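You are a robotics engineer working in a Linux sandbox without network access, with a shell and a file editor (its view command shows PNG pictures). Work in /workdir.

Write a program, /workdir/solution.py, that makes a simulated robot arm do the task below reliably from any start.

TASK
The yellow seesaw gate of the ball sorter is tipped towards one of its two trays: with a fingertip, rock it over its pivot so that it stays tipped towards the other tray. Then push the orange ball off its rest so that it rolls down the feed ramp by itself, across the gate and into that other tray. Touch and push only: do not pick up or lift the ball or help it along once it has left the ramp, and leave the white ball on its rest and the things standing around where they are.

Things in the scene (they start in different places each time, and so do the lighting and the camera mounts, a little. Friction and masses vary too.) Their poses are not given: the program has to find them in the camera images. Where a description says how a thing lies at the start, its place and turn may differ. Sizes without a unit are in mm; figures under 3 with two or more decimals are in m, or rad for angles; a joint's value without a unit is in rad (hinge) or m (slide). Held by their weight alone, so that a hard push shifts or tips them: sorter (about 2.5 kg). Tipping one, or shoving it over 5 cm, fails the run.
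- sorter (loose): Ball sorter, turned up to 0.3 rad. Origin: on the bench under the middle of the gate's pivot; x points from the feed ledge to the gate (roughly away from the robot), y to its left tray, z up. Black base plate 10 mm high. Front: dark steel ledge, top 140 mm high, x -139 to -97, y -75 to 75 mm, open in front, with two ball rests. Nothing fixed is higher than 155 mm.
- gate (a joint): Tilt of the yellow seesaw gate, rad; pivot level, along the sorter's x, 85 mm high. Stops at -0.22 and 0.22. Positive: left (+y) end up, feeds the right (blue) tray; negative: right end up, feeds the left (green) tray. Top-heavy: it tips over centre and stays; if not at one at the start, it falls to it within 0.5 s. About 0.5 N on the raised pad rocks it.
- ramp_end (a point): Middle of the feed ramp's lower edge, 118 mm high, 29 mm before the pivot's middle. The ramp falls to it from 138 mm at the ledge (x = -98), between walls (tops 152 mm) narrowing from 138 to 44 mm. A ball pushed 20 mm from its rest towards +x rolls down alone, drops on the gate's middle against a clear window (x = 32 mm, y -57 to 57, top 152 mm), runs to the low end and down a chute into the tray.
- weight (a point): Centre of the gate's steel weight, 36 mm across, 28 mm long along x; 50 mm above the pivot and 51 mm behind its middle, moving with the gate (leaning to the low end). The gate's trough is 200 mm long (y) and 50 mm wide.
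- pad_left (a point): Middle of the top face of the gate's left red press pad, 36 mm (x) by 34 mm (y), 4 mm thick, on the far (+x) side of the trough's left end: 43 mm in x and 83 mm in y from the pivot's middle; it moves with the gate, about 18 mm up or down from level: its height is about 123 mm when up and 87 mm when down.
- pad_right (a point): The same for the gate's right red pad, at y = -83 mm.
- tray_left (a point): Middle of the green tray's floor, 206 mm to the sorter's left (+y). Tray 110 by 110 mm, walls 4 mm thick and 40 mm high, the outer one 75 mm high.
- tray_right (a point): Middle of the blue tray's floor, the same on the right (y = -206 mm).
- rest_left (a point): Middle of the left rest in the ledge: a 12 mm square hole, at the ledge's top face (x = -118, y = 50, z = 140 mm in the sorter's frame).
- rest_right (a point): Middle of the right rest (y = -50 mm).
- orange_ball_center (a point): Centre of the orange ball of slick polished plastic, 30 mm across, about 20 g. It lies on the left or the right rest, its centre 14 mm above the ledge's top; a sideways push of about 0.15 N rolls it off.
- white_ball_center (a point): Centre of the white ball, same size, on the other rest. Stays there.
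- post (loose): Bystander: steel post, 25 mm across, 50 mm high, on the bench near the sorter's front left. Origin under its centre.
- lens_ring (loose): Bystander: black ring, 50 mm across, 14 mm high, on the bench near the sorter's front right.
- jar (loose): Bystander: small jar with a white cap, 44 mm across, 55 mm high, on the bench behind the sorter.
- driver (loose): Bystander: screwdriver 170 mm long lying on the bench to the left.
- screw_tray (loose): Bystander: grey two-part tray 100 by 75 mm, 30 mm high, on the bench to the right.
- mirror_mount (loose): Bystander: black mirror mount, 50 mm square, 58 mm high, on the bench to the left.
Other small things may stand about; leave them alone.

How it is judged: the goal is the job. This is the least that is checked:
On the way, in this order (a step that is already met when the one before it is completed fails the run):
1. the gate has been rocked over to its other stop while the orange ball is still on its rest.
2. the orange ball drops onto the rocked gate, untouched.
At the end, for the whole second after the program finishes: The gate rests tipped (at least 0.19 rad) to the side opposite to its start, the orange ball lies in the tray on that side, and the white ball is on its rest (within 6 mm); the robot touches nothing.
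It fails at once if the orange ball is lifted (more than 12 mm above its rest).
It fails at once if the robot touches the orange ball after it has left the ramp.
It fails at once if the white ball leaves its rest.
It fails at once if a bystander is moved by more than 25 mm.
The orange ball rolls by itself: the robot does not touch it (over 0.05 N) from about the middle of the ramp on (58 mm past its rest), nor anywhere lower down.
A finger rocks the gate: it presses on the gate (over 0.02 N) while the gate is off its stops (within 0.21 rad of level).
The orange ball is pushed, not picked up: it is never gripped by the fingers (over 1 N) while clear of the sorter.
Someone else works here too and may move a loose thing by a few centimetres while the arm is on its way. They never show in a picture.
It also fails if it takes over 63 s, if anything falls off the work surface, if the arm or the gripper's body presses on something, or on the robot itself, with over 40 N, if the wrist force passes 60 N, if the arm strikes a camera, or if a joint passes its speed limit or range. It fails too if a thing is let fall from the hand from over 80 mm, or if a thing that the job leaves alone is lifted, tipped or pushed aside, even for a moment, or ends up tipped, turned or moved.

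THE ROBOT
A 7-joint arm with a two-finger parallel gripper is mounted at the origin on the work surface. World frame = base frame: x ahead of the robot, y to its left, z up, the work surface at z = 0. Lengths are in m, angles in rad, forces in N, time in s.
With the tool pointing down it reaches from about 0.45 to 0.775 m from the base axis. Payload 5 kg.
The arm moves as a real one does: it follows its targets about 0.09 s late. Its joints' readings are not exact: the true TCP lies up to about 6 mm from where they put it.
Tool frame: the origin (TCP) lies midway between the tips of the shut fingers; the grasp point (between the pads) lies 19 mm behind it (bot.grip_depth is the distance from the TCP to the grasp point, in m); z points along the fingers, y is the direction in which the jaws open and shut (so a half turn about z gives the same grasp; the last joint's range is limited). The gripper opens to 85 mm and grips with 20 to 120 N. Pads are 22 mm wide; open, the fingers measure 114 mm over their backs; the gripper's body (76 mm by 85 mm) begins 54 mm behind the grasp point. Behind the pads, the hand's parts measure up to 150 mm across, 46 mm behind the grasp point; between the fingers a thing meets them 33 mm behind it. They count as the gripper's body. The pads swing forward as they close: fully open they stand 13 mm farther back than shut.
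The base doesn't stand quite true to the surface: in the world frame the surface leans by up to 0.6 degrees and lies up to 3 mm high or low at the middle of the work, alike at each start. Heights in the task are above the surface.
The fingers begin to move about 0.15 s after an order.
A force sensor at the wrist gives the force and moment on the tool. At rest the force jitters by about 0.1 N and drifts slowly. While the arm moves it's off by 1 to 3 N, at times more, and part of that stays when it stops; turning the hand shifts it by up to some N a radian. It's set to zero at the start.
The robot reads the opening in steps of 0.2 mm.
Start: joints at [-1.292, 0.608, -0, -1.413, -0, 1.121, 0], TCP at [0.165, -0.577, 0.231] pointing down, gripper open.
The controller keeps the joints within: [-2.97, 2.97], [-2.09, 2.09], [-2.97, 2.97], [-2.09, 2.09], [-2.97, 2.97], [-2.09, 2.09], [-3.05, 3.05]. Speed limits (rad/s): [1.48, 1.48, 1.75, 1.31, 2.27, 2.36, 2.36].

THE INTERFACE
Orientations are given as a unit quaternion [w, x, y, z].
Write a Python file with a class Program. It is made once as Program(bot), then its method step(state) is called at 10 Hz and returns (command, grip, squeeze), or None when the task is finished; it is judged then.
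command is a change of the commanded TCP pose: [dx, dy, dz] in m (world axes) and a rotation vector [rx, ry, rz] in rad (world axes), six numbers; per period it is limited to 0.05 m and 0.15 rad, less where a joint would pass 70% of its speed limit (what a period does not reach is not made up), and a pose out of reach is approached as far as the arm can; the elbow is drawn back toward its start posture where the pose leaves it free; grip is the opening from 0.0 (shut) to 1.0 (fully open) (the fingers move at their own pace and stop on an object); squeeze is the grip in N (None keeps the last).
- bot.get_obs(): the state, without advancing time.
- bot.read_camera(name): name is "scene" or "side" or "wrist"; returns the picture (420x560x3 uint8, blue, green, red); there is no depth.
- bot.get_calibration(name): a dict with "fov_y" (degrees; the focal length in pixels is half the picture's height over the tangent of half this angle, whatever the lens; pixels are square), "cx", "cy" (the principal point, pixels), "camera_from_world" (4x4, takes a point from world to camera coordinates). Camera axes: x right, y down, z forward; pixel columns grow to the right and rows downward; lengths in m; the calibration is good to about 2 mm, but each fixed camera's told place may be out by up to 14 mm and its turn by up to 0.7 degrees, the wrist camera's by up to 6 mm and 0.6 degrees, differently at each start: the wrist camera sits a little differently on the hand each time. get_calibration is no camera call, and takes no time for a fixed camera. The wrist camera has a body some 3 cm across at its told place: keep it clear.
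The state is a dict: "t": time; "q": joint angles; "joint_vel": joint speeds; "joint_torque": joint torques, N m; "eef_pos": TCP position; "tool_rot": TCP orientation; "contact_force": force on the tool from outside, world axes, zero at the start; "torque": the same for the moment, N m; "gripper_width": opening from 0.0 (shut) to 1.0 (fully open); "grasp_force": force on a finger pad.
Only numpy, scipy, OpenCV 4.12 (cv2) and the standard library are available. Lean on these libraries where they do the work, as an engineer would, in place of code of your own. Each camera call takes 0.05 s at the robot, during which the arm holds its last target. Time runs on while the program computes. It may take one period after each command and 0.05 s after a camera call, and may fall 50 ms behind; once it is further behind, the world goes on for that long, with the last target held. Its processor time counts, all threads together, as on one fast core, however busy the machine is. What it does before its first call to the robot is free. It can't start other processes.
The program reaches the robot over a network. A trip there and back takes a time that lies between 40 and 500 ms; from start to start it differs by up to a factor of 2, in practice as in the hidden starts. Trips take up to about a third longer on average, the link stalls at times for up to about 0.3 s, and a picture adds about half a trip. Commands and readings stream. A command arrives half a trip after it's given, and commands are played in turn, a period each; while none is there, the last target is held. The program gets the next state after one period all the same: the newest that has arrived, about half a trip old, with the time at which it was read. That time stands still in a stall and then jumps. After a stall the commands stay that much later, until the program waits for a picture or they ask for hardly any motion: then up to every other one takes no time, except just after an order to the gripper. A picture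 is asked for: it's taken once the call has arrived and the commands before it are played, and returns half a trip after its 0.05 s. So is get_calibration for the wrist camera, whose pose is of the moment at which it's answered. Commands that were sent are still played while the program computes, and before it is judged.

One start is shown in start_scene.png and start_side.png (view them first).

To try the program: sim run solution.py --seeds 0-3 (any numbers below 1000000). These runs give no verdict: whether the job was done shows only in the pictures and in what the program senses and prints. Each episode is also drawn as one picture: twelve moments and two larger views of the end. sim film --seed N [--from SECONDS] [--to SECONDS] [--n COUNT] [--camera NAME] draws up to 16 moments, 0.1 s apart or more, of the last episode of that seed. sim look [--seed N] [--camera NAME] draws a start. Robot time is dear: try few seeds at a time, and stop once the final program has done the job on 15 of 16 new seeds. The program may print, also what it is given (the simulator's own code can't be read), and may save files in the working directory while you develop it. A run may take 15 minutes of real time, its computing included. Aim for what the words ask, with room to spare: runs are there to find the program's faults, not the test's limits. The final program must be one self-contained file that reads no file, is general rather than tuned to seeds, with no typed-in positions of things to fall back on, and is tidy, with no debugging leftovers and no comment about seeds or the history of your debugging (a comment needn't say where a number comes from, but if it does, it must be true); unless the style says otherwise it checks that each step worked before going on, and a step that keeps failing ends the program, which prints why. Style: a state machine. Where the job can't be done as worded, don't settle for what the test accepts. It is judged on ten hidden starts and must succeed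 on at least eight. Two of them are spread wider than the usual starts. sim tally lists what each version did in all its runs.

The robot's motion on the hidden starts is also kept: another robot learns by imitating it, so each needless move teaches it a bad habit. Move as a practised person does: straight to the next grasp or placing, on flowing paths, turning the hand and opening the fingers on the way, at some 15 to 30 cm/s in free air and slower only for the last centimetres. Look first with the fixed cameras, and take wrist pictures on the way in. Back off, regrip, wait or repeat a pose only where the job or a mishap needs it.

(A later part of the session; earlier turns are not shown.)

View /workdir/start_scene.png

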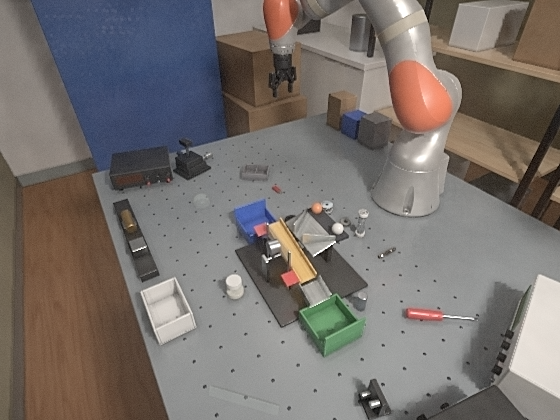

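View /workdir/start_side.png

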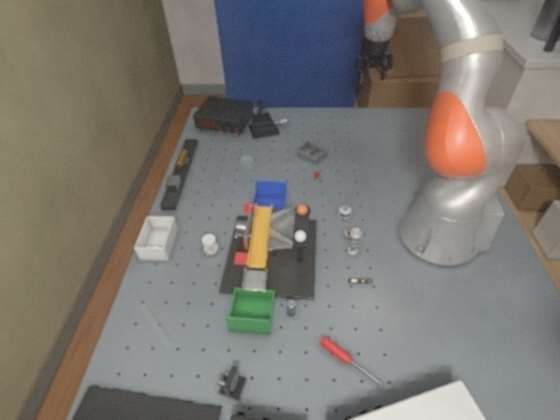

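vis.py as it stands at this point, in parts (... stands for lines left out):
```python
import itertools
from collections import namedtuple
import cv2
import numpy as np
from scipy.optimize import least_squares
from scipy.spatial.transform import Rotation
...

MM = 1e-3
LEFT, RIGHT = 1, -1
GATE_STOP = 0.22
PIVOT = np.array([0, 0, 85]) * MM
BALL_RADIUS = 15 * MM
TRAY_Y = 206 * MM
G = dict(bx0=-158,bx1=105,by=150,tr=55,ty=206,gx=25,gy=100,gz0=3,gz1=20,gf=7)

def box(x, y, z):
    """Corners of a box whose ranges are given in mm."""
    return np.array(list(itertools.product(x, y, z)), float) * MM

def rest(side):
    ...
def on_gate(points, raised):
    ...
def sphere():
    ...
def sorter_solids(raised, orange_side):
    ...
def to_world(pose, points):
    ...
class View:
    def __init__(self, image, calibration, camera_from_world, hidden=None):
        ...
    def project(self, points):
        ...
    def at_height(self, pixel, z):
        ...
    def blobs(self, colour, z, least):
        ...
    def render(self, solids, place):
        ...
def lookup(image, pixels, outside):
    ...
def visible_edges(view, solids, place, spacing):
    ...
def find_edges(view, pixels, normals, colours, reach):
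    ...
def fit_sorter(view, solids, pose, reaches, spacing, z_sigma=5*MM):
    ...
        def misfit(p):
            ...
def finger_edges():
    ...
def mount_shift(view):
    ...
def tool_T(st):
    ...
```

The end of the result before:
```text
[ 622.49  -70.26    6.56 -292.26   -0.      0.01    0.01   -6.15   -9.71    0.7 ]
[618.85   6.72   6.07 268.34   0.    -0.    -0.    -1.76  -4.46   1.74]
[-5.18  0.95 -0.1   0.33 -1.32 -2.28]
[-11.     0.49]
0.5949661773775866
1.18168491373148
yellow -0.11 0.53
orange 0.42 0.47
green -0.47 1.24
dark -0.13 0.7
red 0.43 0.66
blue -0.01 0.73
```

```bash
cd /workdir; sed -i 's/bx0=-158,bx1=105/bx0=-163,bx1=106/; s/gz0=3,gz1=20,gf=7/gz0=2,gz1=20,gf=5/' vis.py; sed -i 's/<.0031/<.0021/; s/-.007)/-.005)/' t2.py; python3 t2.py
cat > t3.py <<'E'
from vis import *
import pickle,glob
np.set_printoptions(precision=2,suppress=True,linewidth=200)
import vis
def fe(w,yo,yt,yb):
    def f():
        pts=[]
        for side in (1,-1):
            for a,b,n in (((w,45,-13),(w,48,-13),6),((6,yt,-13),(-6,yt,-13),12),((-yo,yb,-20),(-yo,yb,-38),12)):
                pts.append((np.linspace(a,b,n)*[1,side,1]*MM,np.array([0,46*side,-25])*MM))
        return pts
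    return f
D=[pickle.load(open(f,'rb')) for f in sorted(glob.glob('data/p_*'))]
for g in ((11,10,42.5,42.5),(11,9,42.5,42.5),(11,11,42.7,43.5)):
  vis.finger_edges=fe(*g);print(g);S=[]
  for d in D:
    E=d['wrist_cal']['camera_from_world']@tool_T(d['st'])
    s,q,m=mount_shift(View(d['wrist'],d['wrist_cal'],E));print(s*1e3,round(q,2),np.array([x.mean() for x in np.split(m,[6,18,30,36,48])]),m[18:30:3],np.linalg.norm(s).round(4));S.append(s)
  print(np.mean(S,0)*1e3)
E
python3 t3.py
```

```text
[ 622.34  -70.25    7.1  -292.12   -0.      0.01    0.01   -5.69  -10.47    0.5 ]
[618.79   6.52   6.53 268.03  -0.    -0.    -0.    -1.8   -4.88   1.56]
[-0.62 -0.15 -0.07  0.32 -0.49 -0.3 ]
[-12.06  -1.37]
0.5622765497286506
0.828139590064889
blue 0.06 0.78
green -0.41 1.2
red 0.48 0.68
dark -0.17 0.66
orange 0.4 0.45
yellow -0.11 0.49
(11, 10, 42.5, 42.5)
[-2.24 -4.41 -2.68] 0.8 [ 2.66 -0.3   0.43  2.93 -0.19  0.27] [0.25 0.36 0.41 0.61] 0.0056
[-4.87  0.28 -1.6 ] 0.88 [ 2.26 -0.27  0.44  0.76 -0.51  1.06] [0.52 0.43 0.55 0.33] 0.0051
[-4.1   1.26 -3.47] 0.7 [ 0.11 -0.33  2.39  1.65 -0.08  0.16] [2.13 2.34 2.39 2.6 ] 0.0055
[-0.55 -0.43 -4.31] 0.78 [ 0.25 -0.28  2.48  0.83 -0.3   0.25] [2.22 2.48 2.52 2.58] 0.0044
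[ 0.25 -0.42  2.96] 0.77 [ 0.39 -0.42  1.56  1.83 -0.17  0.61] [1.38 1.44 1.58 1.75] 0.003
[3.45 0.89 0.82] 0.85 [ 2.   -0.39  0.58  0.48 -0.24  0.15] [0.6  0.5  0.59 0.64] 0.0037
[-0.02  1.42 -6.17] 0.8 [ 2.47 -0.38  0.56  2.66 -0.14  0.21] [0.36 0.48 0.54 0.69] 0.0063
[-0.83 -2.16 -3.42] 0.73 [ 0.41 -0.35  2.1   1.53 -0.47  0.49] [1.89 1.96 2.14 2.25] 0.0041
[-1.11 -0.44 -2.23]
(11, 9, 42.5, 42.5)
[-3.26 -4.4  -2.75] 0.98 [ 0.23 -0.32  0.45  1.15 -0.23  0.31] [0.27 0.4  0.44 0.61] 0.0061
[-5.47  0.25 -1.36] 0.98 [ 1.23  0.11 -0.08 -0.34 -0.4   0.4 ] [ 0.05 -0.01  0.07 -0.15] 0.0056
[-4.26  1.39 -3.37] 0.98 [-0.15 -0.59  0.73  1.4   0.36 -0.32] [0.45 0.66 0.86 0.86] 0.0056
[-0.66 -0.3  -4.22] 1.0 [ 0.07 -0.57  0.83  0.7   0.15 -0.1 ] [0.58 0.76 0.97 0.92] 0.0043
[-0.09 -0.36  3.17] 0.95 [-0.2  -0.33  0.39  1.29  0.17 -0.07] [0.29 0.29 0.4  0.59] 0.0032
[2.91 0.84 1.1 ] 0.97 [ 0.91  0.05 -0.03 -0.53 -0.17  0.11] [-0.02 -0.09 -0.07 -0.08] 0.0032
[-1.01  1.42 -6.19] 0.98 [ 0.22 -0.4   0.56  0.99 -0.13  0.2 ] [0.34 0.55 0.54 0.62] 0.0064
[-1.08 -2.04 -3.23] 0.98 [ 0.03 -0.5   0.62  1.18 -0.   -0.04] [0.4  0.6  0.64 0.75] 0.004
[-1.61 -0.4  -2.11]
(11, 11, 42.7, 43.5)
[-3.49 -4.36 -2.2 ] 0.97 [ 0.45 -0.46  0.77  1.39 -0.2   0.3 ] [0.62 0.68 0.75 0.86] 0.006
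[-5.7   0.37 -0.75] 0.92 [ 1.54 -0.15  0.21 -0.03 -0.18  0.26] [0.26 0.26 0.2  0.21] 0.0058
[-4.73  1.46 -2.67] 0.8 [-0.32 -0.53  1.75  1.29  0.5  -0.48] [1.33 1.53 1.78 1.89] 0.0056
[-1.07 -0.25 -3.55] 0.77 [-0.03 -0.46  1.82  0.62  0.21 -0.45] [1.54 1.65 1.84 2.01] 0.0037
[-0.29 -0.27  3.72] 0.93 [-0.   -0.57  0.91  1.5   0.23 -0.24] [0.76 0.87 0.86 0.92] 0.0037
[2.8  0.97 1.63] 0.95 [ 1.3  -0.28  0.36 -0.05  0.01 -0.4 ] [0.41 0.46 0.29 0.27] 0.0034
[-1.39  1.51 -5.57] 0.9 [ 0.14 -0.47  1.49  0.93  0.01  0.06] [1.31 1.31 1.55 1.7 ] 0.0059
[-1.39 -1.98 -2.65] 0.95 [ 0.06 -0.58  1.24  1.22  0.04 -0.27] [1.2  1.12 1.22 1.34] 0.0036
[-1.91 -0.32 -1.51]
```

```bash
cd /workdir; cat > solution.py <<'E'
"""Rock the ball sorter's gate over with a fingertip, then push the orange ball off its rest.

A solid model of the sorter is fitted to the edges in the pictures: roughly with the fixed
cameras, then closely with the wrist camera just before each touch. The hand stays shut, its jaws
along the sorter's x, so that its narrow side faces the window and a finger's back faces the ball.

States: survey -> go_to_pad -> rock_gate -> go_to_ball -> push_ball -> watch_ball -> finish.
A sorter pose is (x, y, z, yaw); a hand pose is (x, y, z, yaw, lean).
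"""
import itertools
from collections import Counter, deque, namedtuple

import cv2
import numpy as np
from scipy.interpolate import BSpline
from scipy.optimize import least_squares
from scipy.spatial.transform import Rotation

cv2.setNumThreads(1)

MM = 1e-3
LEFT, RIGHT = 1, -1
SIDES = (LEFT, RIGHT)
SIDE_NAME = {LEFT: "left", RIGHT: "right"}

# The sorter, in its own frame.
GATE_STOP = 0.22
PIVOT = np.array([0, 0, 85]) * MM
BALL_RADIUS = 15 * MM
TRAY_Y = 206 * MM
TRAY_HALF = 55 * MM
TRAY_COLOUR = {LEFT: "green", RIGHT: "blue"}

# Fingertip places in the sorter's frame, mm.
LOOK_Z, LOOK_SHORT = 208, 22    # wrist pictures: this high, this far short of the target in y
PRESS_X, PRESS_Y = 46, 90       # on the pad's outer part, away from the window's post
PRESS_Z = 96                    # halfway between the level gate and its stop
BALL_LOOK_X = -112
PUSH_FROM, PUSH_TO, PUSH_Z = -158, -122, 148

# The arm.
PERIOD = 0.1
FAST, NEAR, TOUCH = 0.28, 0.15, 0.05    # m/s
ACCELERATION = 0.6
SHOULDER = np.array([0, 0, 0.36])
WRIST_TO_TCP = 0.299
EASY_REACH = (0.435, 0.76)              # shoulder to wrist, clear of the elbow's limits
HAND_DOWN = Rotation.from_matrix([[0, -1, 0], [-1, 0, 0], [0, 0, -1]])
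SHUT, SQUEEZE = 0.0, 20.0
BUMP_FORCE = 8.0
# Where the shut hand may hide the wrist picture, pixels.
HAND_OUTLINE = np.array([[0, 405], [150, 322], [232, 312], [245, 268], [270, 250], [340, 250],
                         [365, 268], [380, 312], [460, 322], [560, 385], [560, 420], [0, 420]])

MAX_TRIES = 3
GOOD_FIT, USABLE_FIT = 0.75, 0.55       # share of the model's edges found in the picture
ROLL_TIME = 6.0
TIME_LIMIT = 58.0

Fit = namedtuple("Fit", "pose quality")


class Failure(Exception):
    """The job cannot go on; the message says why."""


# ---------------------------------------------------------------- model of the sorter

def box(x, y, z):
    """Corners of a box whose ranges are given in mm."""
    return np.array(list(itertools.product(x, y, z)), float) * MM


def ball_on_rest(side):
    return np.array([-118, 50 * side, 154]) * MM


def sphere(centre, count=400):
    k = np.arange(count) + 0.5
    z, turn = 1 - 2 * k / count, k * np.pi * (3 - np.sqrt(5))
    ring = np.sqrt(1 - z * z)
    return centre + BALL_RADIUS * np.c_[ring * np.cos(turn), ring * np.sin(turn), z]


def on_gate(points, raised):
    """Gate points (from the pivot) in the sorter's frame, with the `raised` side up."""
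    return Rotation.from_rotvec([GATE_STOP * raised, 0, 0]).apply(points) + PIVOT


def sorter_solids(raised, orange_side=None):
    """Convex parts as (colour, corners), lowest first. Parts of no colour only hide others."""
    solids = [("dark", box((-163, 106), (-150, 150), (0, 10)))]
    for side, colour in TRAY_COLOUR.items():
        solids += [(colour, box((-55, 55), (151 * side, 261 * side), (0, 40))),
                   (colour, box((-55, 55), (257 * side, 261 * side), (0, 75))),
                   ("", box((-32, 32), (102 * side, 165 * side), (42, 78)))]    # chute
    gate = [("yellow", box((-25, 25), (-100, 100), (2, 5))),
            ("yellow", box((-25, -22), (-100, 100), (2, 20))),
            ("yellow", box((22, 25), (-100, 100), (2, 20))),
            ("red", box((25, 61), (66, 100), (16, 20))),
            ("red", box((25, 61), (-100, -66), (16, 20))),
            ("", box((37, 65), (-18, 18), (0, 68)))]                            # weight
    solids += [(colour, on_gate(corners, raised)) for colour, corners in gate]
    window = box((29, 35), (-61, 61), (90, 152))
    feed = np.r_[box((-139, -97), (-76, 76), (128, 142)), box((-29,), (-76, 76), (114, 118)),
                 box((-29,), (-25, 25), (152,)), box((-98,), (-72, 72), (152,))]
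    balls = [("orange" if side == orange_side else "", sphere(ball_on_rest(side)))
             for side in SIDES]
    return solids + [("", window), ("", feed)] + balls


def to_world(pose, points):
    c, s = np.cos(pose[3]), np.sin(pose[3])
    return np.asarray(points) @ np.array([[c, s, 0], [-s, c, 0], [0, 0, 1]]) + pose[:3]


def to_sorter(pose, point):
    return to_world([0, 0, 0, -pose[3]], point - pose[:3])


# ---------------------------------------------------------------- vision

def sample(image, pixels, outside=0, interpolation=cv2.INTER_NEAREST):
    return cv2.remap(image, pixels.astype(np.float32), None, interpolation, borderValue=outside)


class View:
    """A picture, split by colour, and the camera that took it."""

    def __init__(self, image, lens, camera_from_world, hidden=None):
        self.shape = image.shape[:2]
        self.focal = self.shape[0] / 2 / np.tan(np.radians(lens["fov_y"]) / 2)
        self.centre = np.array([lens["cx"], lens["cy"]])
        self.rot, self.shift = camera_from_world[:3, :3], camera_from_world[:3, 3]
        self.hidden = hidden
        smooth = cv2.GaussianBlur(image, (3, 3), 0)
        b, g, r = cv2.split(smooth.astype(np.float32))
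        self.shade = {"red": r - g, "orange": r - g, "yellow": g - b, "green": g - r,
                      "blue": b - r, "dark": -g}
        h, s, v = cv2.split(cv2.cvtColor(smooth, cv2.COLOR_BGR2HSV))
        warm = ((h < 14) | (h > 168)) & (s > 80) & (v > 35)
        self.mask = {"red": warm, "orange": warm,
                     "yellow": (h >= 14) & (h < 36) & (s > 70) & (v > 35),
                     "green": (h > 45) & (h < 85) & (s > 58) & (v > 20),
                     "blue": (h > 100) & (h < 130) & (s > 100) & (v > 20)}

    def project(self, points):
        p = points @ self.rot.T + self.shift
        return self.centre + self.focal * p[..., :2] / p[..., 2:]

    def at_height(self, pixel, z):
        eye = -self.rot.T @ self.shift
        ray = self.rot.T @ np.r_[(pixel - self.centre) / self.focal, 1]
        return eye + ray * (z - eye[2]) / ray[2]

    def blobs(self, colour, z, least_area):
        """World places of the patches of a colour, taken to lie at height z; largest first."""
        _, _, stats, centres = cv2.connectedComponentsWithStats(self.mask[colour].astype(np.uint8))
        areas = stats[:, cv2.CC_STAT_AREA]
        return [self.at_height(centres[i], z) for i in np.argsort(-areas)
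                if i > 0 and areas[i] >= least_area]

    def render(self, solids, pose):
        """Index of the solid seen at each pixel (-1: none), and each solid's outline corners."""
        labels = np.full(self.shape, -1, np.int16)
        outlines = []
        for k, (_, corners) in enumerate(solids):
            pixels = self.project(to_world(pose, corners)).astype(np.float32)
            order = cv2.convexHull(pixels, returnPoints=False)[:, 0]
            cv2.fillConvexPoly(labels, np.round(pixels[order] * 16).astype(np.int32), k, shift=4)
            outlines.append(corners[order])
        if self.hidden is not None:
            cv2.fillPoly(labels, [self.hidden.astype(np.int32)], len(solids))
        return labels, outlines

    def colour_share(self, solids, pose, colour):
        """How much of what the model shows in a colour has that colour in the picture."""
        labels, _ = self.render(solids, pose)
        shown = np.isin(labels, [k for k, solid in enumerate(solids) if solid[0] == colour])
        return self.mask[colour][shown].sum() / max(shown.sum(), 1)

    def find_edges(self, pixels, normals, colours, reach):
        """Where each colour falls off fastest along its normal, and whether that is an edge."""
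        steps = np.arange(-reach - 1, reach + 1.1, 0.5)
        lines = pixels[:, None] + normals[:, None] * steps[:, None]
        lines = np.clip(lines, 0, np.array(self.shape[::-1]) - 1)
        profile = np.zeros(lines.shape[:2], np.float32)
        for colour in set(colours):
            rows = colours == colour
            profile[rows] = sample(self.shade[colour], lines[rows], 0, cv2.INTER_LINEAR)
        fall = profile[:, :-4] - profile[:, 4:]
        peak = fall.max(1)
        near_peak = abs(np.arange(fall.shape[1]) - fall.argmax(1)[:, None]) <= 3
        weight = np.clip(fall - 0.7 * peak[:, None], 0, None) * near_peak
        offset = weight @ steps[2:-2] / (weight.sum(1) + 1e-9)
        return pixels + normals * offset[:, None], peak > 5


def visible_edges(view, solids, pose, spacing):
    """Points on the coloured parts' unhidden outlines, their outward normals and colours."""
    labels, outlines = view.render(solids, pose)
    colours = np.array([colour for colour, _ in solids] + ["", ""])
    parts = []
    for k, corners in enumerate(outlines):
        if not colours[k]:
            continue
        pixels = view.project(to_world(pose, corners))
        sides = np.roll(pixels, -1, 0) - pixels
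        lengths = np.linalg.norm(sides, axis=1)
        ends = np.cumsum(lengths)
        # The large, low parts are sampled thinly, so that the parts to be touched count most.
        thinning = 3 if colours[k] in ("dark", "green", "blue") else 1
        along = np.arange(0.5, ends[-1], spacing * thinning)
        i = np.searchsorted(ends, along)
        share = ((ends[i] - along) / lengths[i])[:, None]
        points = corners[i] * share + np.roll(corners, -1, 0)[i] * (1 - share)
        normals = sides[i, ::-1] * [1, -1] / lengths[i, None]
        probes = view.project(to_world(pose, points))[:, None] + normals[:, None] * [[-2], [2], [5]]
        seen = sample(labels, probes, len(solids))
        inside, outside = seen[:, 0], seen[:, 1:]
        keep = (colours[inside] == colours[k]) & np.all(
            (outside < k) & (colours[outside] != colours[k]), axis=1)
        parts.append((points[keep], normals[keep], np.repeat(colours[k], keep.sum())))
    return [np.concatenate(column) for column in zip(*parts)]


def fit_sorter(view, solids, pose, reaches, spacing):
    """Pull the model on to the picture's edges, searching over fewer pixels each round."""
    for reach in reaches:
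        points, normals, colours = visible_edges(view, solids, pose, spacing)
        if len(points) < 40:
            return Fit(pose, 0.0)
        edges, sharp = view.find_edges(view.project(to_world(pose, points)), normals, colours, reach)

        def misfit(p):
            return np.sum((view.project(to_world(p, points)) - edges) * normals, axis=1)

        # The last term draws the sorter gently towards the bench's height.
        pose = least_squares(lambda p: np.r_[misfit(p)[sharp], p[2] / (10 * MM)], pose,
                             loss="cauchy", f_scale=reach / 5, x_scale=[1, 1, 1, 10],
                             max_nfev=12, ftol=1e-3).x
    return Fit(pose, np.mean(sharp & (abs(misfit(pose)) < 2)))


def survey_fits(view):
    """From a fixed camera: the sorter's fit for either raised side, or None if it is not seen."""
    greens, blues = ([p for p in view.blobs(TRAY_COLOUR[side], 45 * MM, 80)
                      if 0.25 < p[0] < 0.95 and abs(p[1]) < 0.6] for side in SIDES)
    for green, blue in itertools.product(greens, blues):
        across = green - blue
        yaw = np.arctan2(-across[0], across[1])
        if abs(np.linalg.norm(across) - 2 * TRAY_Y) < 0.08 and abs(yaw) < 0.8:
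            guess = np.r_[(green + blue)[:2] / 2, 0, yaw]
            return {raised: fit_sorter(view, sorter_solids(raised), guess, (9, 5, 3), 1.5)
                    for raised in SIDES}
    return None


def orange_share(view, pose, side):
    """How much of the ball's place on a rest looks orange."""
    return view.colour_share([("orange", sphere(ball_on_rest(side)))], pose, "orange")


def close_fit(view, solids, pose, anchor):
    """From the wrist: fit the sorter, which may have been moved, round a red or orange anchor."""
    expected = to_world(pose, anchor)
    places = [p for p in view.blobs("red", expected[2], 300) if np.linalg.norm(p - expected) < 0.09]
    best = Fit(pose, 0.0)
    for turn, place in itertools.product((0, 0.15, -0.15), places[:2] + [expected]):
        yaw = pose[3] + turn
        guess = np.r_[place - to_world([0, 0, 0, yaw], anchor), yaw]
        best = max(best, fit_sorter(view, solids, guess, (20, 10, 5, 3), 4), key=lambda f: f.quality)
        if best.quality > GOOD_FIT:
            break
    return best


def ball_in_tray(view, pose, side):
    offsets = (to_sorter(pose, p)[:2] - [0, TRAY_Y * side]
               for p in view.blobs("orange", pose[2] + 22 * MM, 10))
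    return any(np.all(abs(offset) < TRAY_HALF) for offset in offsets)


def finger_shift(view):
    """How far the open fingertips appear from their places in the tool frame (None: not seen).

    The view is posed in the tool frame, so this is the error of the wrist camera's mount.
    """
    points, normals = [], []
    outline = (((11, 45, -13), (11, 48, -13), 6), ((6, 42.5, -13), (-6, 42.5, -13), 12),
               ((-9, 42.5, -20), (-9, 42.5, -38), 12))
    for side, (start, end, count) in itertools.product(SIDES, outline):
        line = np.linspace(start, end, count) * [1, side, 1] * MM
        first, last, inside = view.project(np.r_[line[[0, -1]], box((0,), (46 * side,), (-25,))])
        normal = (last - first)[::-1] * [1, -1] / np.linalg.norm(last - first)
        points.append(line)
        normals.append(np.tile(normal * np.sign(normal @ (first - inside)), (count, 1)))
    points, normals = np.concatenate(points), np.concatenate(normals)

    shifts = box(range(-9, 10), range(-9, 10), range(-9, 10, 2))
    pixels = view.project(points + shifts[:, None])
    dark = view.shade["dark"]
    contrast = sample(dark, pixels - 3 * normals) - sample(dark, pixels + 3 * normals)
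    shift = shifts[np.clip(contrast, -20, 20).sum(1).argmax()]
    for reach in (5, 3):
        edges, sharp = view.find_edges(view.project(points + shift), normals,
                                       np.full(len(points), "dark"), reach)

        def misfit(d):
            return np.sum((view.project(points + d) - edges) * normals, axis=1)

        shift = least_squares(lambda d: misfit(d) * sharp, shift, loss="cauchy").x
    found = np.mean(sharp & (abs(misfit(shift)) < 2))
    return shift if found > 0.7 and np.linalg.norm(shift) < 10 * MM else None


# ---------------------------------------------------------------- motion

def hand_rotation(hand):
    return Rotation.from_euler("ZY", hand[3:5]) * HAND_DOWN


def tool_frame(state):
    frame = np.eye(4)
    frame[:3, :3] = Rotation.from_quat(state["tool_rot"], scalar_first=True).as_matrix()
    frame[:3, 3] = state["eef_pos"]
    return frame


def hand_at(pose, point):
    """Hand pose with the fingertip at a sorter point (mm), leaning no more than reach asks."""
    tip = to_world(pose, np.array(point) * MM)
    leans = np.linspace(-0.5, 0.5, 201)
    wrists = to_world(np.r_[tip, pose[3]], WRIST_TO_TCP * np.c_[np.sin(leans), 0 * leans, np.cos(leans)])
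    reach = np.linalg.norm(wrists - SHOULDER, axis=1)
    easy = leans[(reach > EASY_REACH[0]) & (reach < EASY_REACH[1])]
    if not len(easy):
        raise Failure("the sorter is out of reach")
    return np.r_[tip, pose[3], easy[abs(easy).argmin()]]


def flowing_path(hands, speeds):
    """Hand poses, one a period, from rest to rest on a spline that rounds the given corners."""
    knots = np.r_[0, 0, np.linspace(0, 1, len(hands) - 1), 1, 1]
    curve = BSpline(knots, np.c_[hands, speeds], 2)(np.linspace(0, 1, 300))
    steps = np.diff(curve[:, :3], axis=0)
    lengths = np.linalg.norm(steps, axis=1) + 1e-9
    bend = np.linalg.norm(np.diff(steps / lengths[:, None], axis=0), axis=1) / lengths[1:]
    squared = np.r_[0, np.minimum(curve[1:-1, 5] ** 2, ACCELERATION / (bend + 1e-9)), 0]
    gain = 2 * ACCELERATION * np.r_[0, np.cumsum(lengths)]
    speeding_up = gain + np.minimum.accumulate(squared - gain)
    slowing_down = np.minimum.accumulate((squared + gain)[::-1])[::-1] - gain
    speed = np.sqrt(np.clip(np.minimum(speeding_up, slowing_down), 1e-6, None))
    times = np.r_[0, np.cumsum(2 * lengths / (speed[1:] + speed[:-1]))]
    ticks = np.linspace(0, times[-1], int(np.ceil(times[-1] / PERIOD)) + 1)
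    return list(np.column_stack([np.interp(ticks[1:], times, c) for c in curve[:, :5].T]))


# ---------------------------------------------------------------- state machine

class Program:
    """Each state looks, queues a motion and names the state to enter once that has been played."""

    def __init__(self, bot):
        self.bot = bot
        self.state = self.survey
        self.path = deque()
        self.tries = Counter()
        self.obs = None
        self.hand = None            # commanded hand pose
        self.rest_force = None      # force reading before the current touch, while one is guarded
        self.lens = self.told_mount = self.mount = None
        self.pose = None            # of the sorter
        self.goal_side = None       # the gate's side that starts raised; the ball goes there
        self.ball_side = None
        self.pushed_at = None

    def step(self, state):
        self.obs = state
        try:
            if state["t"] > TIME_LIMIT:
                raise Failure("out of time")
            if self.bumped():
                self.state = self.back_off()
            while not self.path:
                if self.state is None:
                    return None
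                self.state = self.state()
        except Failure as reason:
            print(f"stopped: {reason}")
            return None
        target = self.path.popleft()
        turn = (hand_rotation(target) * hand_rotation(self.hand).inv()).as_rotvec()
        command = np.r_[target[:3] - self.hand[:3], turn]
        self.hand = target
        return command, SHUT, SQUEEZE

    # States

    def survey(self):
        """Calibrate the wrist camera; find the sorter, the gate's tilt and the orange ball."""
        if self.hand is None:
            self.take_hand_pose(tool_frame(self.obs))
            self.calibrate_wrist()
        seen = [(view, fits) for view in self.fixed_views() if (fits := survey_fits(view))]
        raised = max(SIDES, key=lambda side: sum(fits[side].quality for _, fits in seen))
        seen = [(view, fits[raised].pose) for view, fits in seen if fits[raised].quality > USABLE_FIT]
        orange = {side: sum(orange_share(view, pose, side) for view, pose in seen) for side in SIDES}
        if abs(orange[LEFT] - orange[RIGHT]) < 0.25:
            self.retry("the fixed cameras do not show the sorter with its orange ball")
            return self.survey
        self.pose = np.mean([pose for _, pose in seen], axis=0)
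        self.goal_side, self.ball_side = raised, max(orange, key=orange.get)
        print(f"gate raised on the {SIDE_NAME[raised]}, orange ball on the {SIDE_NAME[self.ball_side]}")
        return self.go_to_pad

    def go_to_pad(self):
        """Swing round the base, shutting the fingers, to just short of the raised pad."""
        end = hand_at(self.pose, (PRESS_X, PRESS_Y * self.goal_side - LOOK_SHORT, LOOK_Z))
        middle = (self.hand + end) / 2
        radius = (np.linalg.norm(self.hand[:2]) + np.linalg.norm(end[:2])) / 2
        middle[:2] *= radius / np.linalg.norm(middle[:2])
        middle[2] += 0.06 * np.linalg.norm(end[:2] - self.hand[:2])
        self.move([middle, end], [FAST] * 3)
        return self.rock_gate

    def rock_gate(self):
        """Find the raised pad with the wrist camera and press it down past level."""
        side = self.goal_side
        pad = on_gate(np.array([43, 83 * side, 20]) * MM, side)
        raised, _ = self.look_closely(pad, side)
        if raised is None:
            self.retry("the wrist camera does not show the pad")
            self.relocate()
            return self.go_to_pad
        if raised != side:
            if self.tries["press"]:
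                return self.go_to_ball
            self.retry("the cameras disagree about the gate's tilt")
            self.goal_side = raised
            return self.go_to_pad
        self.tries["press"] += 1
        self.rest_force = np.array(self.obs["contact_force"])
        heights = (185, 145, 125, PRESS_Z)
        self.move([hand_at(self.pose, (PRESS_X, PRESS_Y * side, z)) for z in heights],
                  [NEAR, NEAR, NEAR, TOUCH, TOUCH])
        return self.go_to_ball

    def go_to_ball(self):
        """Rise clear of the window and cross to just short of the orange ball."""
        end = hand_at(self.pose, (BALL_LOOK_X, 50 * self.ball_side - LOOK_SHORT, LOOK_Z))
        above = np.r_[self.hand[:2], end[2], self.hand[3:]]
        self.move([self.hand + (above - self.hand) / 4, above, end], [FAST] * 4)
        return self.push_ball

    def push_ball(self):
        """Check that the gate has stayed over, then come down behind the ball and push it off."""
        raised, view = self.look_closely(ball_on_rest(self.ball_side), -self.goal_side)
        if raised is None:
            self.retry("the wrist camera does not show the ball's rest")
            self.relocate()
            return self.go_to_ball
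        if orange_share(view, self.pose, self.ball_side) < 0.5:
            raise Failure("the orange ball is not on its rest")
        if raised == self.goal_side:
            self.retry("the gate does not stay rocked over")
            return self.go_to_pad
        self.rest_force = np.array(self.obs["contact_force"])
        corners = ((PUSH_FROM, LOOK_Z - 8), (PUSH_FROM, PUSH_Z), (PUSH_FROM + 12, PUSH_Z),
                   (PUSH_TO, PUSH_Z))
        hands = np.array([hand_at(self.pose, (x, 50 * self.ball_side, z)) for x, z in corners])
        hands[1:, 4] = hands[1, 4]
        self.move(hands, [NEAR, NEAR, NEAR, TOUCH, TOUCH])
        return self.withdraw

    def withdraw(self):
        """Lift the finger away while the ball rolls."""
        self.pushed_at = self.obs["t"]
        self.move([self.hand + [0, 0, 25 * MM, 0, 0], self.hand + [0, 0, 50 * MM, 0, 0]], [NEAR] * 3)
        return self.watch_ball

    def watch_ball(self):
        """Watch with the fixed cameras until the ball is in its tray."""
        self.rest_force = None
        solids = sorter_solids(-self.goal_side)
        for view in self.fixed_views():
            pose = fit_sorter(view, solids, self.pose, (9, 5, 3), 1.5).pose
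            if ball_in_tray(view, pose, self.goal_side):
                return self.finish
            if orange_share(view, pose, self.ball_side) > 0.5:
                self.retry("the orange ball does not leave its rest")
                return self.go_to_ball
        if self.obs["t"] > self.pushed_at + ROLL_TIME:
            raise Failure("the orange ball was not seen to reach its tray")
        self.path.append(self.hand)
        return self.watch_ball

    def finish(self):
        print(f"done: the orange ball is in the {TRAY_COLOUR[self.goal_side]} tray")
        return None

    def back_off(self):
        """The hand has met something solid: go straight up and take that step again."""
        self.retry("the hand keeps bumping into something")
        self.rest_force = None
        self.path.clear()
        above = np.r_[self.hand[:2], self.pose[2] + LOOK_Z * MM, self.hand[3:]]
        self.move([(self.hand + above) / 2, above], [NEAR] * 3)
        return self.go_to_pad if self.state == self.go_to_ball else self.go_to_ball

    # Helpers

    def retry(self, problem):
        self.tries[problem] += 1
        if self.tries[problem] >= MAX_TRIES:
            raise Failure(problem)
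        print(f"trying again: {problem}")

    def bumped(self):
        return (self.rest_force is not None
                and np.linalg.norm(self.obs["contact_force"] - self.rest_force) > BUMP_FORCE)

    def move(self, hands, speeds):
        self.path.extend(flowing_path(np.vstack([self.hand, *hands]), speeds))

    def take_hand_pose(self, frame):
        yaw, lean, _ = (Rotation.from_matrix(frame[:3, :3]) * HAND_DOWN.inv()).as_euler("ZYX")
        self.hand = np.r_[frame[:3, 3], yaw, lean]

    def calibrate_wrist(self):
        """Correct the wrist camera's told mount by where it sees the open fingertips."""
        self.lens = self.bot.get_calibration("wrist")
        self.told_mount = self.lens["camera_from_world"] @ tool_frame(self.obs)
        self.mount = self.told_mount.copy()
        shift = finger_shift(View(self.bot.read_camera("wrist"), self.lens, self.told_mount))
        if shift is None:
            print("fingertips not found: using the wrist camera's mount as told")
        else:
            self.mount[:3, 3] += self.mount[:3, :3] @ shift

    def fixed_views(self):
        for name in ("side", "scene"):
            lens = self.bot.get_calibration(name)
            yield View(self.bot.read_camera(name), lens, lens["camera_from_world"])

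    def wrist_view(self):
        image = self.bot.read_camera("wrist")
        frame = tool_frame(self.bot.get_obs())
        if np.linalg.norm(frame[:3, 3] - self.hand[:3]) > 3 * MM:
            # The reading is stale or the arm fell short of its target: ask where it really is.
            camera = self.bot.get_calibration("wrist")["camera_from_world"]
            frame = np.linalg.inv(camera) @ self.told_mount
            self.take_hand_pose(frame)
        return View(image, self.lens, self.mount @ np.linalg.inv(frame), HAND_OUTLINE)

    def look_closely(self, anchor, expected):
        """Update the sorter's pose from the wrist; return its raised side (None: no fit), and the view."""
        self.rest_force = None
        view = self.wrist_view()
        fit = close_fit(view, sorter_solids(expected, self.ball_side), self.pose, anchor)
        other = fit_sorter(view, sorter_solids(-expected, self.ball_side), fit.pose, (20, 10, 5, 3), 4)
        raised, fit = (expected, fit) if fit.quality >= other.quality else (-expected, other)
        if fit.quality < USABLE_FIT or abs(fit.pose[2]) > 18 * MM:
            return None, view
        self.pose = fit.pose
        return raised, view

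    def relocate(self):
        """Find a lost sorter again with the fixed cameras."""
        fits = [fit for view in self.fixed_views() for fit in (survey_fits(view) or {}).values()]
        best = max(fits, key=lambda fit: fit.quality, default=None)
        if best and best.quality > USABLE_FIT:
            self.pose = np.r_[best.pose[:2], 0, best.pose[3]]
E
cat > t4.py <<'E'
from solution import *
import pickle,glob,time
np.set_printoptions(precision=1,suppress=True,linewidth=200)
for f in sorted(glob.glob('data/p_*')):
    d=pickle.load(open(f,'rb'))
    for c in('side','scene'):
        t=time.process_time();V=View(d[c],d[c+'_cal'],d[c+'_cal']['camera_from_world']);F=survey_fits(V);r=max(F,key=lambda k:F[k].quality)
        print(c,r,F[r].pose*1e3,[round(float(F[k].quality),2) for k in SIDES],[round(float(V.colour_share(sorter_solids(k),F[k].pose,'red')),2) for k in SIDES],[round(float(orange_share(V,F[r].pose,k)),2) for k in SIDES],round(time.process_time()-t,3))
for k,f in enumerate(sorted(glob.glob('data/v_*'))):
    d=pickle.load(open(f,'rb'));E=d['wrist_cal']['camera_from_world']@tool_frame(d['st'])
    s=finger_shift(View(d['wrist'],d['wrist_cal'],E));E[:3,3]+=E[:3,:3]@s
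    c='side';r=[-1,1][k];p0=survey_fits(View(d[c],d[c+'_cal'],d[c+'_cal']['camera_from_world']))[r].pose
    for v in d['views']:
        o=[]
        for a,b in(('im','ob'),('im2','ob2')):
            V=View(v[a],d['wrist_cal'],E@np.linalg.inv(tool_frame(v[b])),HAND_OUTLINE)
            F=fit_sorter(V,sorter_solids(r,-1),p0,(20,10,5,3),4);o+=[F.pose*1e3,round(F.quality,2)]
        print(*o,round(fit_sorter(V,sorter_solids(-r,-1),F.pose,(20,10,5,3),4).quality,2))
E
python3 t4.py
```

```text
side 1 [614.7  -0.9  -5.6 265.3] [0.97, 0.59] [0.88, 0.08] [0.0, 0.88] 0.034
scene 1 [621.4   2.3 -13.2 272.5] [0.93, 0.54] [0.95, 0.12] [0.0, 0.84] 0.032
side 1 [ 645.3  -68.5  -19.7 -256.6] [0.92, 0.51] [0.8, 0.07] [0.0, 0.89] 0.028
scene 1 [ 615.   -64.7  -21.1 -243.4] [0.97, 0.53] [0.96, 0.01] [0.0, 0.98] 0.027
side -1 [ 623.9  -76.3  -19.1 -293.3] [0.63, 0.95] [0.15, 0.74] [0.0, 0.9] 0.027
scene -1 [ 614.1  -76.8    1.8 -296.6] [0.75, 0.98] [0.12, 0.75] [0.0, 0.86] 0.027
side 1 [643.9 -55.2   7.2  41.4] [0.99, 0.61] [0.9, 0.11] [0.0, 0.89] 0.027
scene 1 [644.1 -55.   -4.9  52.1] [0.98, 0.55] [0.87, 0.09] [0.0, 0.89] 0.027
side 1 [ 617.7  -40.8  -17.8 -249.9] [0.97, 0.51] [0.8, 0.08] [0.0, 0.76] 0.027
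scene 1 [ 610.1  -33.2    6.6 -248.2] [0.99, 0.53] [0.97, 0.01] [0.0, 0.69] 0.027
side 1 [ 555.3   -7.7  -12.  -130.6] [0.99, 0.62] [0.86, 0.1] [0.98, 0.0] 0.025
scene 1 [ 556.3   -7.1    3.  -120.9] [0.96, 0.52] [0.84, 0.06] [0.97, 0.0] 0.026
side 1 [578.1  -5.3   2.5 -85.1] [0.96, 0.58] [0.94, 0.05] [1.0, 0.0] 0.025
scene 1 [586.6 -13.5  -0.7 -63.4] [0.96, 0.53] [0.92, 0.07] [0.86, 0.0] 0.029
side -1 [547.9  98.   -1.1  90.1] [0.75, 0.97] [0.45, 0.88] [1.0, 0.0] 0.025
scene -1 [532.1  97.7  -1.8  79.8] [0.59, 0.97] [0.22, 0.92] [0.92, 0.0] 0.028
[ 626.6  -72.9    2.5 -289.2] 0.93 [ 625.9  -73.3    2.3 -287.7] 0.91 0.47
[ 626.5  -73.6    0.2 -284.6] 0.92 [ 625.3  -73.2    1.7 -284.7] 0.92 0.52
[ 626.4  -71.7    3.9 -295.6] 0.96 [ 625.9  -73.7    4.  -295.5] 0.96 0.31
[ 623.9  -75.     5.8 -299.7] 0.84 [ 625.6  -73.7    4.7 -299.9] 0.83 0.55
[ 624.9  -72.5    3.9 -296.3] 0.92 [ 625.7  -74.6    5.7 -297. ] 0.94 0.42
[ 622.9  -74.     5.4 -297.9] 0.82 [ 624.9  -74.7    6.2 -298.3] 0.81 0.46
[ 624.   -76.1    4.  -285.3] 0.73 [ 624.7  -73.7    3.9 -286.2] 0.76 0.4
[616.7   3.8   4.  271.4] 0.92 [616.1   3.2   3.9 271.9] 0.92 0.45
[618.2   3.9   1.4 268.8] 0.95 [616.7   3.5   3.1 269.3] 0.94 0.47
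[616.    4.9   3.3 266.6] 0.88 [616.5   3.    3.3 266.6] 0.88 0.5
[615.3   1.5   5.2 267.2] 0.96 [616.1   3.3   3.8 267.1] 0.95 0.63
[614.9   4.1   2.3 263.3] 0.95 [616.6   2.8   3.9 263.2] 0.97 0.44
[613.7   1.9   2.9 264.2] 0.86 [615.9   2.5   3.4 263.9] 0.85 0.32
[616.7   0.5   3.7 268.3] 0.8 [616.1   3.1   3.6 267.9] 0.82 0.42
```

```bash
cd /workdir; python3 - <<'E'
s=open('solution.py').read()
s=s.replace('''    return list(np.column_stack([np.interp(ticks[1:], times, c) for c in curve[:, :5].T]))
''','''    poses = np.column_stack([np.interp(ticks, times, column) for column in curve[:, :5].T])
    # Averaging neighbours softens the start and the stop, so the arm is still for a picture.
    return list((poses + np.r_[poses[1:], poses[-1:]]) / 2)
''')
open('solution.py','w').write(s)
E
cat > devtail.py <<'E'

import pickle,time
np.set_printoptions(precision=1,suppress=True,linewidth=200)
class Rec:
    def __init__(s,b): s.b=b; s.pics=[]
    def __getattr__(s,n): return getattr(s.b,n)
    def read_camera(s,n):
        im=s.b.read_camera(n); s.pics.append((n,im,s.b.get_obs(),s.b.get_calibration(n) if n!='wrist' else None)); return im
_cf=close_fit
def close_fit(view,solids,pose,anchor):
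    f=_cf(view,solids,pose,anchor); print('   close',f.pose*1e3,'d',(f.pose-pose)*1e3,round(f.quality,2)); return f
Base=Program
class Program(Base):
    def __init__(s,bot): super().__init__(Rec(bot)); s.log=[]
    def step(s,st):
        r=super().step(st); s.log.append((st,s.hand,getattr(s.state,'__name__',None),s.pose))
        if r is None:
            name='data/r_%d_%d.pkl'%(time.time(),s.pose[0]*1e5 if s.pose is not None else 0)
            print(name,'t',round(st['t'],1),'mount',(s.mount-s.told_mount)[:3,3]*1e3,'lean',round(max(abs(l[1][4]) for l in s.log),2),'q4',round(min(l[0]['q'][3] for l in s.log),2))
            pickle.dump(dict(log=s.log,pics=s.bot.pics,lens=s.lens,mount=s.mount,told=s.told_mount,goal=s.goal_side,ball=s.ball_side),open(name,'wb'))
        return r
E
cat solution.py devtail.py > dev.py; sim run dev.py --seeds 0-1
```

```text
seed 0: ran (8.07 s)
  peaks (forces smoothed over 0.04 s; joint_speed as a share of its limit): {'wrist_N': 1.57, 'joint_speed': 0.67}
  printed:
    gate raised on the right, orange ball on the right
       close [ 627.6  -71.9    1.6 -293.4] d [ 8.4  4.4 10.2  2.2] 0.91
       close [ 623.2  -73.4    3.6 -282.9] d [-4.3 -1.4  2.1 10.5] 0.82
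    stopped: the orange ball is not on its rest
    data/r_1799216905_62324.pkl t 6.6 mount [ 1.4  5.1 -1.9] lean 0.0 q4 -1.72
seed 1: ran (9.14 s)
  peaks (forces smoothed over 0.04 s; joint_speed as a share of its limit): {'wrist_N': 1.74, 'joint_speed': 0.38}
  printed:
    gate raised on the left, orange ball on the right
       close [616.9   4.3   3.2 267.5] d [-1.3  3.9 13.2 -1.6] 0.87
       close [614.    1.7   3.  283. ] d [-2.8 -2.6 -0.2 15.4] 0.78
    stopped: the orange ball is not on its rest
    data/r_1799216906_61404.pkl t 7.7 mount [-4.4  4.  -1.6] lean 0.0 q4 -1.64
seed 0 drawn, picture: /workdir/pics/film_12_0.png
seed 1 drawn, picture: /workdir/pics/film_12_1.png
2 run
```

```bash
cd /workdir; cat > show.py <<'E'
import sys,pickle,cv2,numpy as np
rows=[]
for f in sys.argv[1:]:
    d=pickle.load(open(f,'rb'));I=[p[1] for p in d['pics'] if p[0]=='wrist'][1:3];I+=[p[1] for p in d['pics'] if p[0]!='wrist'][-2:]
    rows.append(np.hstack(I+[I[0]*0]*(4-len(I))))
cv2.imwrite('z.png',np.vstack(rows))
E
python3 show.py data/r_*
```

View /workdir/z.png

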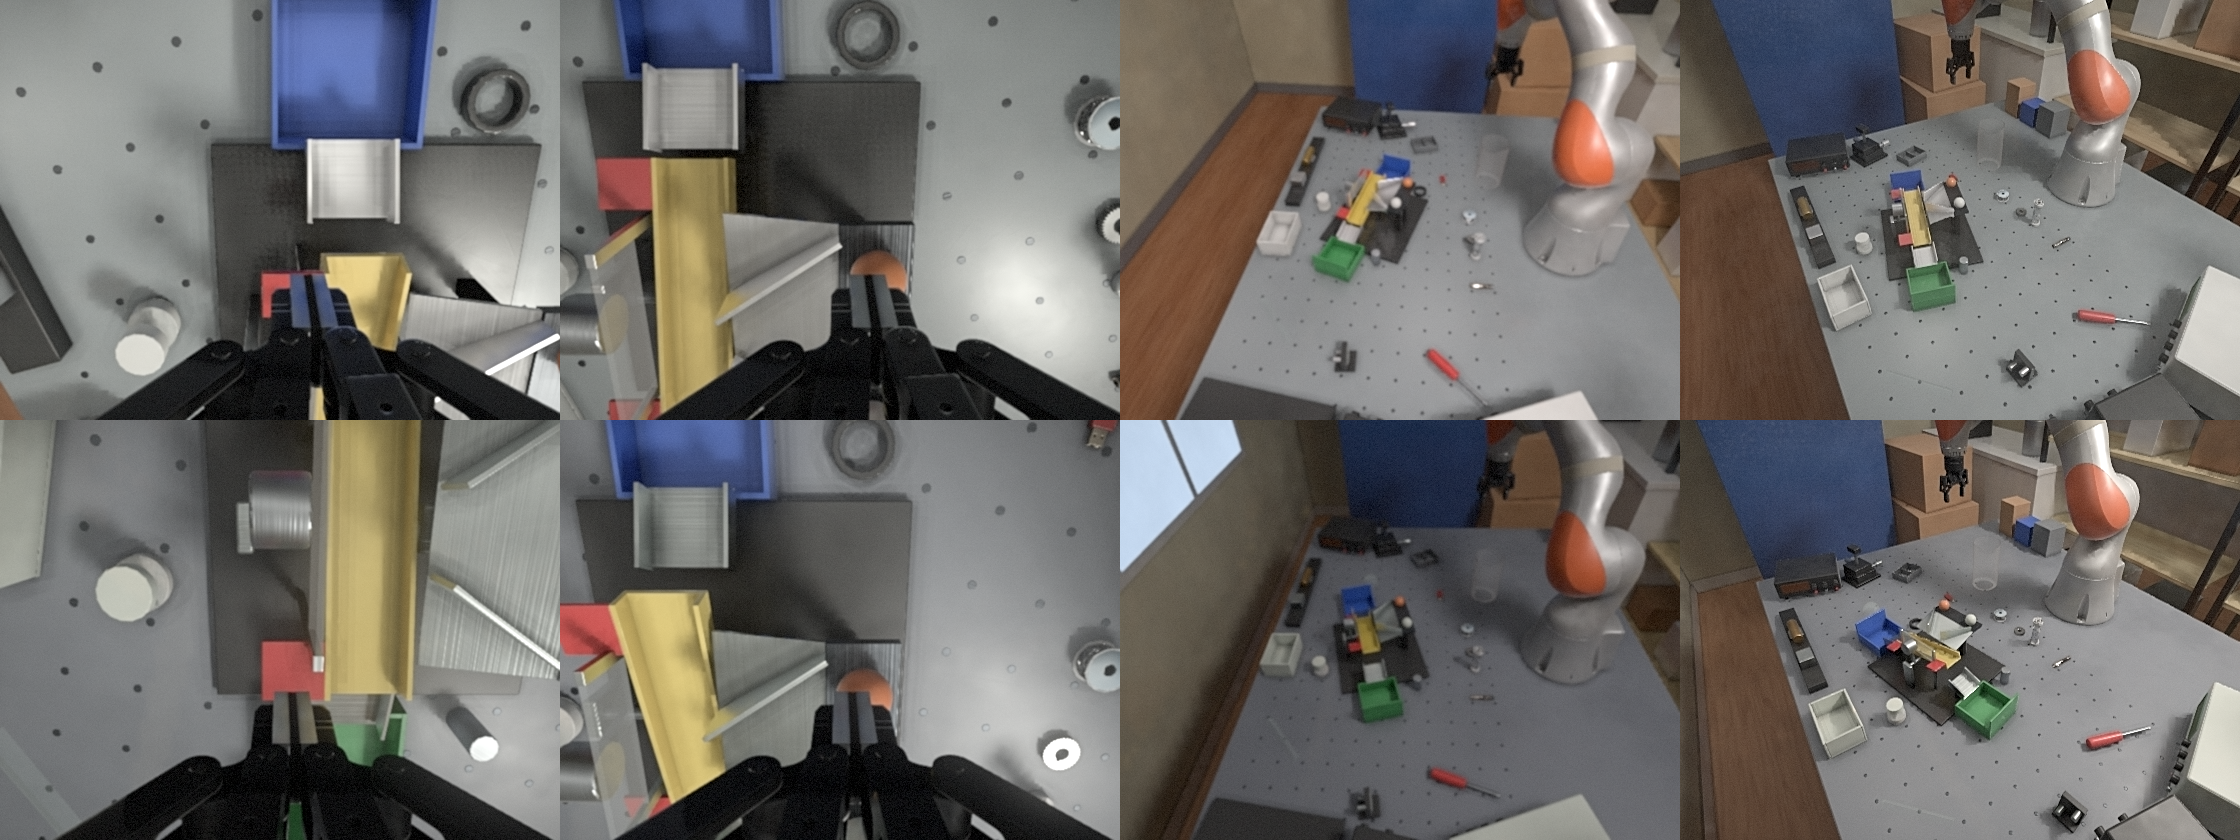

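```bash
cd /workdir; cat > tr.py <<'E'
import sys,pickle,numpy as np
np.set_printoptions(precision=2,suppress=True,linewidth=200)
d=pickle.load(open(sys.argv[1],'rb'));L=np.array([1.48,1.48,1.75,1.31,2.27,2.36,2.36]);p=None
from solution import to_sorter
for st,h,n,pose in d['log']:
    print('%.2f'%st['t'],n,(to_sorter(pose,st['eef_pos'])*1e3).round(),'v%.2f'%(0 if p is None else np.linalg.norm(h[:3]-p[:3])*10),abs(st['joint_vel']/L).max().round(2),abs(st['joint_vel']/L).argmax()+1,st['contact_force'],round(st['gripper_width'],2));p=h
E
python3 tr.py data/r_1799216905_62324.pkl
```

```text
0.00 rock_gate [-289. -611.  240.] v0.00 0.0 1 [0. 0. 0.] 1.0
0.56 rock_gate [-288. -611.  240.] v0.06 0.0 1 [-0.61 -0.17  0.02] 1.0
0.65 rock_gate [-288. -610.  240.] v0.12 0.02 7 [-0.76 -0.14  0.15] 1.0
0.76 rock_gate [-285. -607.  240.] v0.17 0.07 1 [-2.34 -0.99  0.05] 0.87
0.86 rock_gate [-278. -601.  241.] v0.23 0.14 1 [-1.24 -1.81 -0.18] 0.71
0.95 rock_gate [-268. -591.  242.] v0.27 0.19 1 [-1.76 -1.29 -0.58] 0.54
1.06 rock_gate [-252. -576.  243.] v0.27 0.26 1 [-1.4   0.02 -0.13] 0.35
1.16 rock_gate [-234. -558.  244.] v0.27 0.3 1 [-0.2  -0.22 -0.05] 0.16
1.25 rock_gate [-217. -540.  245.] v0.27 0.31 1 [-0.38 -0.19  0.12] 0.01
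1.36 rock_gate [-197. -518.  245.] v0.27 0.31 1 [-0.19  1.48 -0.87] 0.0
1.46 rock_gate [-178. -498.  245.] v0.27 0.32 1 [ 0.07 -0.39 -0.8 ] 0.0
1.56 rock_gate [-161. -477.  245.] v0.27 0.31 1 [-0.83  0.4   0.07] 0.0
1.66 rock_gate [-144. -456.  245.] v0.27 0.32 1 [0.3  0.08 0.42] 0.0
1.76 rock_gate [-127. -434.  245.] v0.27 0.31 1 [-0.12  0.28 -0.8 ] 0.0
1.85 rock_gate [-112. -414.  244.] v0.27 0.31 1 [ 0.86 -0.17 -0.49] 0.0
1.96 rock_gate [ -95. -390.  243.] v0.27 0.31 1 [ 0.84 -0.91 -0.19] 0.0
2.06 rock_gate [ -80. -367.  241.] v0.27 0.31 1 [ 0.21 -0.03 -0.01] 0.0
2.15 rock_gate [ -66. -346.  240.] v0.27 0.31 1 [-0.44  0.59 -0.53] 0.0
2.26 rock_gate [ -51. -320.  237.] v0.27 0.3 1 [0.57 0.29 0.53] 0.0
2.36 rock_gate [ -37. -297.  235.] v0.27 0.3 1 [-0.36  0.35 -0.43] 0.0
2.46 rock_gate [ -24. -273.  232.] v0.27 0.3 1 [ 0.17 -0.04 -0.54] 0.0
2.56 rock_gate [ -12. -249.  229.] v0.27 0.3 1 [ 0.2  -0.14  0.52] 0.0
2.66 rock_gate [  -0. -224.  226.] v0.27 0.29 1 [ 0.29 -0.07 -0.03] 0.0
2.75 rock_gate [  10. -202.  223.] v0.23 0.29 1 [ 0.76  0.64 -0.85] 0.0
2.85 rock_gate [  21. -177.  219.] v0.17 0.27 1 [ 0.95 -0.68  0.34] 0.0
2.95 rock_gate [  30. -155.  216.] v0.12 0.23 1 [1.41 0.73 0.36] 0.0
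3.06 rock_gate [  37. -135.  212.] v0.06 0.17 1 [1.7  1.05 0.14] 0.0
3.16 rock_gate [  42. -123.  210.] v0.02 0.11 1 [ 0.95  0.99 -0.97] 0.0
3.26 go_to_ball [  38. -122.  198.] v0.01 0.05 1 [ 1.32  1.07 -0.22] 0.0
3.50 go_to_ball [  39. -119.  198.] v0.06 0.0 4 [-0.06 -0.25 -0.02] 0.0
3.60 go_to_ball [  39. -118.  197.] v0.11 0.02 1 [-0.76 -0.99 -0.05] 0.0
3.70 go_to_ball [  40. -114.  195.] v0.13 0.05 1 [-0.39 -1.25  0.84] 0.0
3.80 go_to_ball [  42. -107.  190.] v0.12 0.08 1 [ 0.4  -0.63  1.19] 0.0
3.90 go_to_ball [ 44. -98. 182.] v0.13 0.1 2 [ 1.    0.34 -0.15] 0.0
4.00 go_to_ball [ 46. -92. 171.] v0.13 0.1 2 [0.04 1.37 0.21] 0.0
4.10 go_to_ball [ 46. -90. 158.] v0.10 0.11 2 [ 0.61 -0.41 -0.06] 0.0
4.20 go_to_ball [ 46. -90. 145.] v0.07 0.1 2 [ 0.78 -0.46 -0.09] 0.0
4.30 go_to_ball [ 46. -90. 134.] v0.06 0.08 2 [ 0.57 -0.34 -0.79] 0.0
4.40 go_to_ball [ 46. -90. 126.] v0.06 0.06 2 [-0.34 -0.44  0.15] 0.0
4.49 go_to_ball [ 46. -90. 120.] v0.05 0.05 2 [ 0.29 -0.07 -0.08] 0.0
4.60 go_to_ball [ 46. -90. 114.] v0.05 0.05 2 [ 0.54  0.07 -0.08] 0.0
4.69 go_to_ball [ 46. -90. 109.] v0.04 0.05 2 [ 0.06 -0.54  0.22] 0.0
4.80 go_to_ball [ 46. -90. 103.] v0.01 0.04 2 [ 0.15 -0.14 -0.69] 0.0
4.90 push_ball [ 46. -90.  99.] v0.01 0.03 2 [ 0.49 -0.12 -0.68] 0.0
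5.00 push_ball [ 46. -90.  97.] v0.06 0.01 2 [ 0.17 -0.18 -0.89] 0.0
5.10 push_ball [ 46. -90.  97.] v0.11 0.02 2 [-0.1  -0.2  -1.56] 0.0
5.19 push_ball [ 46. -90. 101.] v0.17 0.05 2 [ 0.05 -1.01 -1.21] 0.0
5.30 push_ball [ 46. -90. 111.] v0.18 0.11 2 [ 0.95 -0.13 -2.36] 0.0
5.39 push_ball [ 46. -90. 124.] v0.15 0.14 2 [ 0.07  0.31 -1.41] 0.0
5.50 push_ball [ 46. -90. 143.] v0.11 0.15 2 [-0.37 -0.58  0.31] 0.0
5.60 push_ball [ 46. -90. 159.] v0.13 0.13 2 [ 0.51 -0.21  1.12] 0.0
5.69 push_ball [ 44. -90. 170.] v0.18 0.13 2 [ 1.5  -0.74  0.85] 0.0
5.80 push_ball [ 37. -89. 181.] v0.23 0.24 4 [ 2.2  -0.9   0.07] 0.0
5.89 push_ball [ 26. -88. 189.] v0.26 0.42 4 [ 1.79 -1.73  0.69] 0.0
5.99 push_ball [  6. -85. 197.] v0.26 0.59 4 [2.24 0.21 0.41] 0.0
6.10 push_ball [-20. -82. 202.] v0.22 0.68 4 [0.76 0.51 1.03] 0.0
6.20 push_ball [-45. -79. 205.] v0.17 0.64 4 [-0.43  0.12  0.73] 0.0
6.30 push_ball [-69. -77. 207.] v0.11 0.53 4 [-1.89 -0.4   0.26] 0.0
6.40 push_ball [-87. -75. 208.] v0.06 0.39 4 [-1.33  0.37 -0.43] 0.0
6.50 push_ball [-101.  -73.  208.] v0.01 0.25 4 [-1.74  0.27 -0.27] 0.0
6.60 push_ball [-105.  -69.  206.] v0.00 0.12 4 [-0.86 -0.08  0.04] 0.0
```

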